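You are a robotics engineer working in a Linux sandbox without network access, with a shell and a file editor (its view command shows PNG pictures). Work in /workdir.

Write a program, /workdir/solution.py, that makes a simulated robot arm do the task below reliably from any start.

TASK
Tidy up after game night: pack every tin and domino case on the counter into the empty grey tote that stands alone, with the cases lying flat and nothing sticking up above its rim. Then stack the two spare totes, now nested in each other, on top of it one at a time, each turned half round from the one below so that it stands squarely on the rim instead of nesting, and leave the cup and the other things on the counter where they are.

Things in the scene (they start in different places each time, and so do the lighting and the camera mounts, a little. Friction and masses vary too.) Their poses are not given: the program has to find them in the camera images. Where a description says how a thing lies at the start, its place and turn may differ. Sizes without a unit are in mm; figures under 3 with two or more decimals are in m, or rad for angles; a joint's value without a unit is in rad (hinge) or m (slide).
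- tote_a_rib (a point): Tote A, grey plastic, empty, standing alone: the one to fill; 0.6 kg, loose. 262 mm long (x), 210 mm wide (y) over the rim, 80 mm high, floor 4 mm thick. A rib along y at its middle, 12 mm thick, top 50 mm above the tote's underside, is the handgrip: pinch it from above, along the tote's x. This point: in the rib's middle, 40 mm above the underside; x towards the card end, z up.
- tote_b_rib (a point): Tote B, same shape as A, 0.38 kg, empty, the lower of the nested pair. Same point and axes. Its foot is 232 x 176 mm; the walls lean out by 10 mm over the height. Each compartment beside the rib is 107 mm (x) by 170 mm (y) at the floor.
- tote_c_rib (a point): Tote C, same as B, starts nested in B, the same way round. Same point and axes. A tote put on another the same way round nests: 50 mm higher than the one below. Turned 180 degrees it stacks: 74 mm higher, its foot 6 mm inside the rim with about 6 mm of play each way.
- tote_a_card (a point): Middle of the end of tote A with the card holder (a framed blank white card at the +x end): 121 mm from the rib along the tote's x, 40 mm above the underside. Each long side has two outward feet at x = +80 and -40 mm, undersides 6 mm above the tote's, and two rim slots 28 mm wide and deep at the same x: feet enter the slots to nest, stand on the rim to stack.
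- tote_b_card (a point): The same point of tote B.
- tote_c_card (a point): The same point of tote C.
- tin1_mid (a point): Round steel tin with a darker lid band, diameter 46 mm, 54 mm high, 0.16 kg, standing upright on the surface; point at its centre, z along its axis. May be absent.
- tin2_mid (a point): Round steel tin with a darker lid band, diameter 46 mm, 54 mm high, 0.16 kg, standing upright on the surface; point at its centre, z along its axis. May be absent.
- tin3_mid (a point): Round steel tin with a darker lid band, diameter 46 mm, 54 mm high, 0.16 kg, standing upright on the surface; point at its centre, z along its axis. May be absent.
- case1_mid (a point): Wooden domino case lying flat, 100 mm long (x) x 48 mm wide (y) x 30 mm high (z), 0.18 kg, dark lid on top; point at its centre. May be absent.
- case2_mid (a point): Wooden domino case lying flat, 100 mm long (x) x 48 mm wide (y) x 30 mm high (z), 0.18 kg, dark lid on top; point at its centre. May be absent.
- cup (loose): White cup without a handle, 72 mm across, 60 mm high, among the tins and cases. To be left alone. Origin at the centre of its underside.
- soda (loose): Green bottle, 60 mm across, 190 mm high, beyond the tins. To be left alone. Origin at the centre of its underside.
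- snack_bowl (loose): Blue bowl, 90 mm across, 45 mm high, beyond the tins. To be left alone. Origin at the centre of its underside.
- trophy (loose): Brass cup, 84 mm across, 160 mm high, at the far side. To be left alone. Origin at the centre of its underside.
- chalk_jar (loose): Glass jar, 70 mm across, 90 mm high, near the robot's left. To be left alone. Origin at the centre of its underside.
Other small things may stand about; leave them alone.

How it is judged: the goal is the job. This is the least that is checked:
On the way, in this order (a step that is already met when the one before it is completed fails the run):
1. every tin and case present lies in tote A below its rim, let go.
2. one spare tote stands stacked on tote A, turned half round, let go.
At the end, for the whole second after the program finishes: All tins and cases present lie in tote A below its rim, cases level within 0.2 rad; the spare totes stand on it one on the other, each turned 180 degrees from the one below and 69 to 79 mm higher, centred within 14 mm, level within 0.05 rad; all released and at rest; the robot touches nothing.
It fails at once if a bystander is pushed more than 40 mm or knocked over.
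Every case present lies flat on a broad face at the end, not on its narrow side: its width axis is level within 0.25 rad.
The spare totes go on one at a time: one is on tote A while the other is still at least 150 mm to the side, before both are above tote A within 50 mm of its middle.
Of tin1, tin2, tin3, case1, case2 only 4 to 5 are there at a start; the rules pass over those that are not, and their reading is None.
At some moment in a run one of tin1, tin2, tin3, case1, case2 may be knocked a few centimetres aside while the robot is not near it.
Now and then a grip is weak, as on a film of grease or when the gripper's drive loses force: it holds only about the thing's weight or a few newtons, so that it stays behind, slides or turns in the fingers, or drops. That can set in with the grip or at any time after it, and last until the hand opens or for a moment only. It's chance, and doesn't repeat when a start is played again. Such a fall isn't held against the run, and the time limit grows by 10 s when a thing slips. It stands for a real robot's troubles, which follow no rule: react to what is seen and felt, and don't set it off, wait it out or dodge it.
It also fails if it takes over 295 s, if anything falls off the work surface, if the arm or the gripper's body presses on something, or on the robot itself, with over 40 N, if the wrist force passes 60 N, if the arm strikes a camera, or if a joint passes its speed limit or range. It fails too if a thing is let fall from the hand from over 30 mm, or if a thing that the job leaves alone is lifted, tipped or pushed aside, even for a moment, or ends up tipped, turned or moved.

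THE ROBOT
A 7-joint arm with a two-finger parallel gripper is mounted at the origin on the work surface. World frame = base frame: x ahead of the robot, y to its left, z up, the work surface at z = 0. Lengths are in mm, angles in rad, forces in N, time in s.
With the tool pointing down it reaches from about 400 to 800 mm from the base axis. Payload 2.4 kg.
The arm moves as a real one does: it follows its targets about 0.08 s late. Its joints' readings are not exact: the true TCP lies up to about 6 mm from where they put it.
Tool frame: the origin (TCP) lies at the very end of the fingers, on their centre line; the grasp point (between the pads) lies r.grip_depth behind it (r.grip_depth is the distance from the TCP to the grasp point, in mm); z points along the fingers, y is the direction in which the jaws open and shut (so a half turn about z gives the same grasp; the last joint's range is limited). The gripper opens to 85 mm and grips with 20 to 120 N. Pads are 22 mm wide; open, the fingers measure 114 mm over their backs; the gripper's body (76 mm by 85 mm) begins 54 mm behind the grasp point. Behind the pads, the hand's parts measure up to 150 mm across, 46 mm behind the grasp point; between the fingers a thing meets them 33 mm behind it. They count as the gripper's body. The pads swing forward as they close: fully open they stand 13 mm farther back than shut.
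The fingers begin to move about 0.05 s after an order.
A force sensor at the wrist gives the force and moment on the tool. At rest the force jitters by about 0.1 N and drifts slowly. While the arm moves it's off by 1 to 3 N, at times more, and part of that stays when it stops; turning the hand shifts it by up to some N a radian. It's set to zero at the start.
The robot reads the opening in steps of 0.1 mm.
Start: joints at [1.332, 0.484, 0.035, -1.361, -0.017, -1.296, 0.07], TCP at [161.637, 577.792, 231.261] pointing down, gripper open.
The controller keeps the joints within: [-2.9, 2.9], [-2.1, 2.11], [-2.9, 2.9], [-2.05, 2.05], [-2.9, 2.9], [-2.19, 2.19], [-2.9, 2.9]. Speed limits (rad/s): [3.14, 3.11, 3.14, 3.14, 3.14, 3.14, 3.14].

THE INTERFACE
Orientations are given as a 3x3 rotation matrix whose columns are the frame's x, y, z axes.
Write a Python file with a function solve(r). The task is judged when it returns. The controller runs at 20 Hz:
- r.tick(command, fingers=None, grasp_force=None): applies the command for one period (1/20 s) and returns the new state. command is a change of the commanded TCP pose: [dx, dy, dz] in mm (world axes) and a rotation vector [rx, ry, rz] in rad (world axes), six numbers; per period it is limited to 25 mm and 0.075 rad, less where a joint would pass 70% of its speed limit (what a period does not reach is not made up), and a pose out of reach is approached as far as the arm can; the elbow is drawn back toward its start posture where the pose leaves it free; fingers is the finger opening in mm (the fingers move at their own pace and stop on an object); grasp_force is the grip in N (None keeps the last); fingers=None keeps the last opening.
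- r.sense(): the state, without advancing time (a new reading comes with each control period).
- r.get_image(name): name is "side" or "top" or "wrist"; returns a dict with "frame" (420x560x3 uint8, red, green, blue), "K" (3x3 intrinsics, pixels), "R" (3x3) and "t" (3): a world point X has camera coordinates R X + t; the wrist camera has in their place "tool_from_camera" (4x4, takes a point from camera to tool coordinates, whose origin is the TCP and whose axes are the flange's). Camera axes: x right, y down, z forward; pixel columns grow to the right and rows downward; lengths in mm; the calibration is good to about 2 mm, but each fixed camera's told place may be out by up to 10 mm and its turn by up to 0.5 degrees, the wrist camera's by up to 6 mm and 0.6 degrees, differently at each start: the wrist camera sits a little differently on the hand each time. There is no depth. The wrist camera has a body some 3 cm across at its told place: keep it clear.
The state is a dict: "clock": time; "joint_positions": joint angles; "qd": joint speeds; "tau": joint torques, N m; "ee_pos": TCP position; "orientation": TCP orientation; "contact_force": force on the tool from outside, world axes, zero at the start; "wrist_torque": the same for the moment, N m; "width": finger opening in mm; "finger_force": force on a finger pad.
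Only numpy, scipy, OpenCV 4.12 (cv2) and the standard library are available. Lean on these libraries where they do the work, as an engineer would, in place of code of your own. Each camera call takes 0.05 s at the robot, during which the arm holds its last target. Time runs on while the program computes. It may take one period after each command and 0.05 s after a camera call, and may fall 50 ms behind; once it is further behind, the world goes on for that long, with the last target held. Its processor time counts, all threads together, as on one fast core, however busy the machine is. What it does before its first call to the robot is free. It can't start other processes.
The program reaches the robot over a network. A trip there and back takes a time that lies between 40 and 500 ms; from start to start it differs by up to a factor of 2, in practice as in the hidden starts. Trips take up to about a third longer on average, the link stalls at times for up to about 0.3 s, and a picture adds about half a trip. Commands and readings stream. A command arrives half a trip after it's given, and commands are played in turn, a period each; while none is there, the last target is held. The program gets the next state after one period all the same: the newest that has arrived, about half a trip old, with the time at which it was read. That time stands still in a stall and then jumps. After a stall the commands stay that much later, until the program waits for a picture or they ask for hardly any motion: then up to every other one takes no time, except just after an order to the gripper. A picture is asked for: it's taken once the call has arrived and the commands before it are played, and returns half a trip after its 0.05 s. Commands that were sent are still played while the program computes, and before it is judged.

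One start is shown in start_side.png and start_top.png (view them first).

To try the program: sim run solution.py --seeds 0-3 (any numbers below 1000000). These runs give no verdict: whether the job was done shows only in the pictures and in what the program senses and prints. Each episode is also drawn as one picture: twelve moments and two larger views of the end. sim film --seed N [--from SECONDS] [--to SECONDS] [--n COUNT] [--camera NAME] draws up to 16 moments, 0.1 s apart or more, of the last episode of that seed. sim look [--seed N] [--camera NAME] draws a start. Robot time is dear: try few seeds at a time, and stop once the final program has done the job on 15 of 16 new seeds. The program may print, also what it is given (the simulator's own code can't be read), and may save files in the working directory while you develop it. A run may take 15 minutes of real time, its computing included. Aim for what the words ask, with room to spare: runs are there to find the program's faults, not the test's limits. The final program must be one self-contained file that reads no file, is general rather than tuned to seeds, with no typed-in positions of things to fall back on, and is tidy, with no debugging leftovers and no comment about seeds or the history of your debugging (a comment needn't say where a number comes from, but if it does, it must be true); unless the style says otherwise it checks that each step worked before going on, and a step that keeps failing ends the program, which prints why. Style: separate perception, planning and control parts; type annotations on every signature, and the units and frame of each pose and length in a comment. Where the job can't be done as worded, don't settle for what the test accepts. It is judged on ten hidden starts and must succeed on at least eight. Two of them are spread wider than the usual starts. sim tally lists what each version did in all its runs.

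View /workdir/start_side.png

View /workdir/start_top.png

```bash
cd /workdir; ls -la; sim --help; sim run --help; sim look --help; sim film --help; nproc; python3 -c "import cv2,scipy,numpy;print(cv2.__version__,scipy.__version__,numpy.__version__)"; python3 -c "import matplotlib"
```

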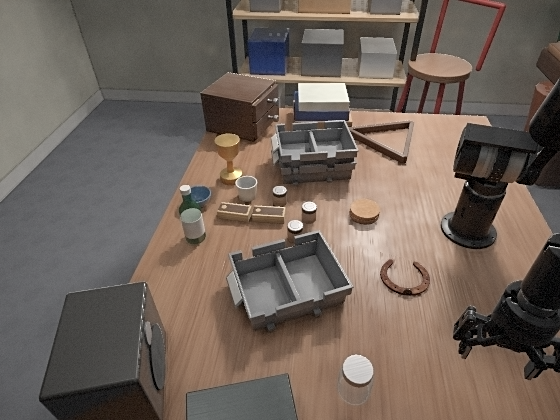

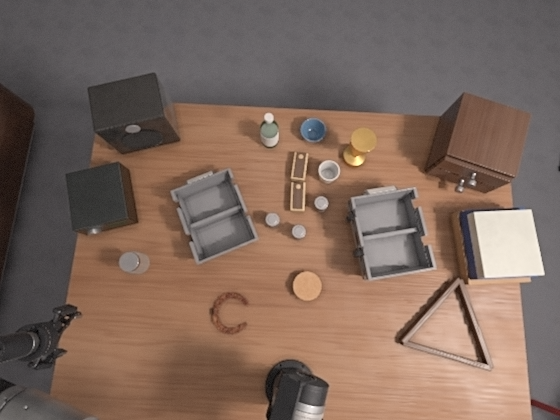

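```text
total 656
drwxr-xr-x  3 agent agent   4096 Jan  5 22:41 .
drwxr-xr-x 23 root  root    4096 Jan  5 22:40 ..
drwxr-xr-x  2 agent agent   4096 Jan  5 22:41 pics
-rw-r--r--  1 agent agent 353953 Jan  1  1970 start_side.png
-rw-r--r--  1 agent agent 300955 Jan  1  1970 start_top.png
usage: sim [-h] {run,look,film,tally} ...

positional arguments:
  {run,look,film,tally}

options:
  -h, --help            show this help message and exit
usage: sim run [-h] [--seeds SEEDS] [--film] program

positional arguments:
  program

options:
  -h, --help     show this help message and exit
  --seeds SEEDS
  --film
usage: sim look [-h] [--seed SEED] [--camera CAMERA]

options:
  -h, --help       show this help message and exit
  --seed SEED
  --camera CAMERA
usage: sim film [-h] [--seed SEED] [--from START] [--to STOP] [--n N]
                [--camera CAMERA]

options:
  -h, --help       show this help message and exit
  --seed SEED
  --from START
  --to STOP
  --n N
  --camera CAMERA
4
4.12.0 1.16.1 2.3.5
Traceback (most recent call last):
  File "<string>", line 1, in <module>
    import matplotlib
ModuleNotFoundError: No module named 'matplotlib'
```

```bash
cd /workdir; ls pics; sim tally; for s in 1 2 3; do sim look --seed $s --camera top; done; sim look --seed 0 --camera wrist; sim look --seed 1; ls -la pics
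```

```text
no runs yet
picture: /workdir/pics/look_1.png
picture: /workdir/pics/look_2.png
picture: /workdir/pics/look_3.png
picture: /workdir/pics/look_4.png
picture: /workdir/pics/look_5.png
total 1528
drwxr-xr-x 2 agent agent   4096 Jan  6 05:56 .
drwxr-xr-x 3 agent agent   4096 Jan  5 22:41 ..
-rw-r--r-- 1 agent agent 297734 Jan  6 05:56 look_1.png
-rw-r--r-- 1 agent agent 299235 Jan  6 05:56 look_2.png
-rw-r--r-- 1 agent agent 302014 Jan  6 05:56 look_3.png
-rw-r--r-- 1 agent agent 298669 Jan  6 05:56 look_4.png
-rw-r--r-- 1 agent agent 351504 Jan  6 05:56 look_5.png
```

```bash
cd /workdir; for s in 4 5 6 7 8 9; do sim look --seed $s --camera top; done; cat > mont.py <<'E'
import sys,cv2,numpy as np
out=sys.argv[1];n=int(sys.argv[2]);ims=[cv2.imread(f) for f in sys.argv[3:]]
while len(ims)%n: ims.append(ims[0]*0)
cv2.imwrite(out,np.vstack([np.hstack(ims[i:i+n]) for i in range(0,len(ims),n)]))
E
python3 mont.py m.png 3 pics/look_{1,2,3,6,7,8,9,10,11}.png
```

View /workdir/m.png

View /workdir/pics/look_4.png

```text
picture: /workdir/pics/look_6.png
picture: /workdir/pics/look_7.png
picture: /workdir/pics/look_8.png
picture: /workdir/pics/look_9.png
picture: /workdir/pics/look_10.png
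picture: /workdir/pics/look_11.png
```

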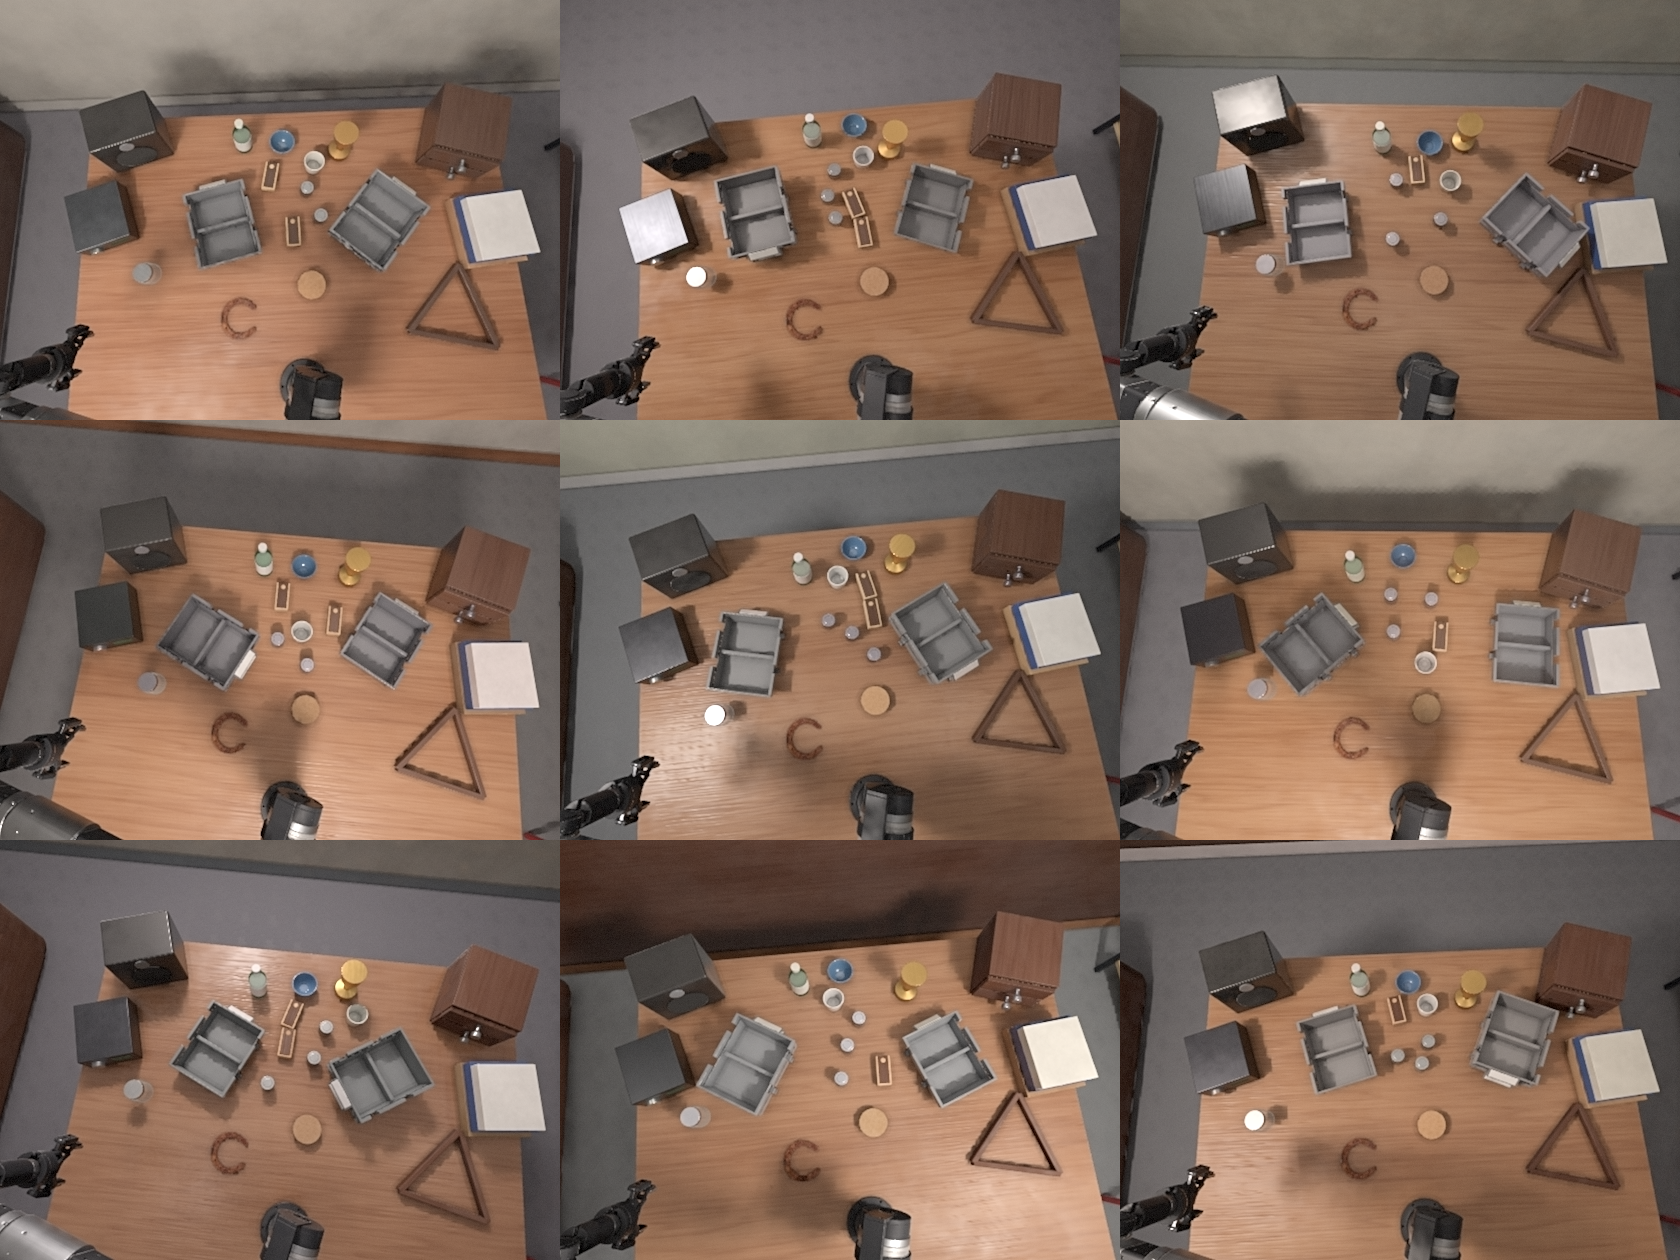

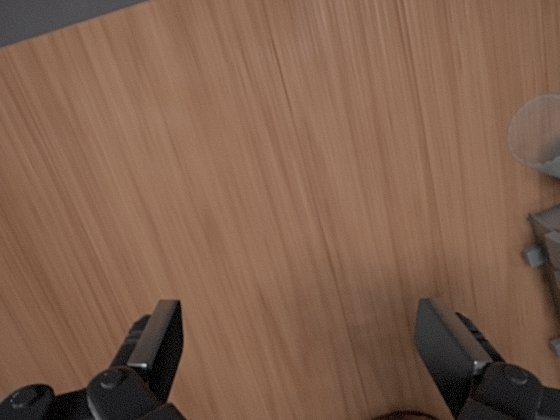

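```bash
cd /workdir; mkdir -p d; cat > probe0.py <<'E'
import numpy as np,pickle,time,cv2
from scipy.spatial.transform import Rotation as Ro
def solve(r):
    np.set_printoptions(precision=3,suppress=True)
    s=r.sense();print(s,r.grip_depth,[a for a in dir(r) if a[0]!='_'])
    D={'log':[]}
    for n in('top','side','wrist'):
        im=r.get_image(n);D[n]=im;print(n,{k:v for k,v in im.items() if k!='frame'},r.sense()['clock'])
    P=np.array(s['ee_pos'],float);R=np.array(s['orientation'])
    def go(p,yaw):
        nonlocal P,R
        Rt=Ro.from_euler('z',yaw).as_matrix()@np.diag([1,-1,-1.])
        d=np.array(p)-P;w=Ro.from_matrix(Rt@R.T).as_rotvec()
        n=int(max(np.linalg.norm(d)/10,np.linalg.norm(w)/.04,6))
        u=np.diff((1-np.cos(np.linspace(0,np.pi,n+1)))/2)
        for k in u:
            P=P+d*k;D['log'].append((P.copy(),r.tick(np.r_[d*k,w*k])))
        R=Rt
        for k in range(14):D['log'].append((P.copy(),r.tick(np.zeros(6))))
        s=r.sense();print(p,s['ee_pos'],s['joint_positions'],s['contact_force'],s['clock'])
    y0=np.arctan2(R[1,0],R[0,0])-np.arctan2(P[1],P[0]);print('y0',y0)
    y0=round(y0/(np.pi/2))*np.pi/2
    D['w']=[]
    go([160,578,330],y0+1.3)
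    for p,a in [([450,300,330],.5),([520,280,220],0),([520,0,330],0),([560,0,220],0),([560,0,220],1.5),([560,0,220],-1.5),([520,-280,260],0),([450,-300,330],-.5)]:
        go(p,y0+a);im=r.get_image('wrist');D['w'].append((im,r.sense()))
    D['top2']=r.get_image('top');D['side2']=r.get_image('side')
    pickle.dump(D,open('d/p0.pkl','wb'))
    for i,(im,s) in enumerate(D['w']):cv2.imwrite(f'd/w{i}.png',im['frame'][...,::-1])
    cv2.imwrite('d/w8.png',D['side2']['frame'][...,::-1])
E
time sim run probe0.py --seeds 0; python3 mont.py m.png 3 d/w?.png
```

View /workdir/m.png

```text
seed 0: ran (23.17 s)
  peaks (forces smoothed over 0.04 s; joint_speed as a share of its limit): {'wrist_N': 2.09, 'joint_speed': 0.51}
  printed:
    {'clock': 0.0, 'joint_positions': array([ 1.332,  0.486,  0.035, -1.361, -0.017, -1.297,  0.07 ]), 'qd': array([-0.002, -0.001, -0.002,  0.   ,  0.001,  0.004,  0.   ]), 'tau': array([ -0.06 , -34.968,  -1.489,  16.662,  -0.631,   0.009,   0.056]), 'ee_pos': array([161.559, 577.749, 230.624]), 'orientation': array([[ 0.269,  0.963, -0.   ],
           [ 0.963, -0.269, -0.001],
           [-0.001, -0.   , -1.   ]]), 'contact_force': array([0., 0., 0.]), 'wrist_torque': array([-0.002, -0.001, -0.002]), 'finger_force': 0.0, 'width': 85.38600000000001} 18.700000000000003 ['PlanningError', 'get_image', 'grip_depth', 'sense', 'tick']
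    top {'K': array([[352.682,   0.   , 278.006],
           [  0.   , 352.682, 207.956],
           [  0.   ,   0.   ,   1.   ]]), 'R': array([[-0.028, -1.   , -0.003],
           [-0.977,  0.028, -0.212],
           [ 0.212, -0.003, -0.977]]), 't': array([  70.457,  564.799, 1103.26 ])} 0.1333
    side {'K': array([[396.212,   0.   , 284.534],
           [  0.   , 396.212, 210.523],
           [  0.   ,   0.   ,   1.   ]]), 'R': array([[-0.99 , -0.143,  0.018],
           [-0.107,  0.641, -0.76 ],
           [ 0.097, -0.754, -0.65 ]]), 't': array([ 561.429,   79.242, 1180.977])} 0.2667
    wrist {'K': array([[402.104,   0.   , 271.545],
           [  0.   , 402.104, 211.756],
           [  0.   ,   0.   ,   1.   ]]), 'tool_from_camera': array([[  -0.   ,   -0.95 ,   -0.313,   79.411],
           [   1.   ,    0.   ,   -0.002,   -6.735],
           [   0.002,   -0.313,    0.95 , -143.433],
           [   0.   ,    0.   ,    0.   ,    1.   ]])} 0.475
    y0 -1.2089968513429028e-05
    [160, 578, 330] [160.079 578.042 330.659] [ 1.319  0.441  0.062 -1.177 -0.026 -1.523  0.077] [-0.15  -0.05   0.203] 1.6333
    [450, 300, 330] [449.914 300.18  330.689] [ 0.765  0.345 -0.157 -1.328  0.053 -1.472  0.112] [ 1.995 -1.263 -0.07 ] 4.3333
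    [520, 280, 220] [519.995 280.195 220.764] [ 0.652  0.511 -0.15  -1.368  0.076 -1.268  0.499] [ 2.629 -3.003  0.033] 5.875
    [520, 0, 330] [520.074   0.256 330.76 ] [ 0.187  0.297 -0.159 -1.391  0.047 -1.456  0.029] [ 2.783 -2.747  0.16 ] 8.2333
    [560, 0, 220] [560.131   0.126 220.818] [ 0.131  0.431 -0.097 -1.48   0.043 -1.232  0.029] [ 2.693 -2.997 -0.05 ] 9.6833
    [560, 0, 220] [560.122   0.055 220.636] [-0.023  0.39   0.114 -1.526 -0.045 -1.228 -1.402] [-0.783  0.423  0.053] 12.4667
    [560, 0, 220] [560.068  -0.012 220.674] [ 0.224  0.465 -0.232 -1.449  0.108 -1.239  1.481] [-0.388 -6.474  0.077] 17.0417
    [520, -280, 260] [ 520.012 -280.041  260.628] [-0.46   0.446  0.036 -1.345 -0.016 -1.35  -0.424] [ 2.899 -2.691 -0.06 ] 19.8083
    [450, -300, 330] [ 450.336 -299.892  330.084] [-0.481  0.325 -0.059 -1.348  0.02  -1.469 -0.039] [ 2.1   -4.342 -0.214] 21.3083
seed 0 drawn, picture: /workdir/pics/film_1_0.png
1 run

real	0m29.884s
user	0m0.035s
sys	0m0.008s
```

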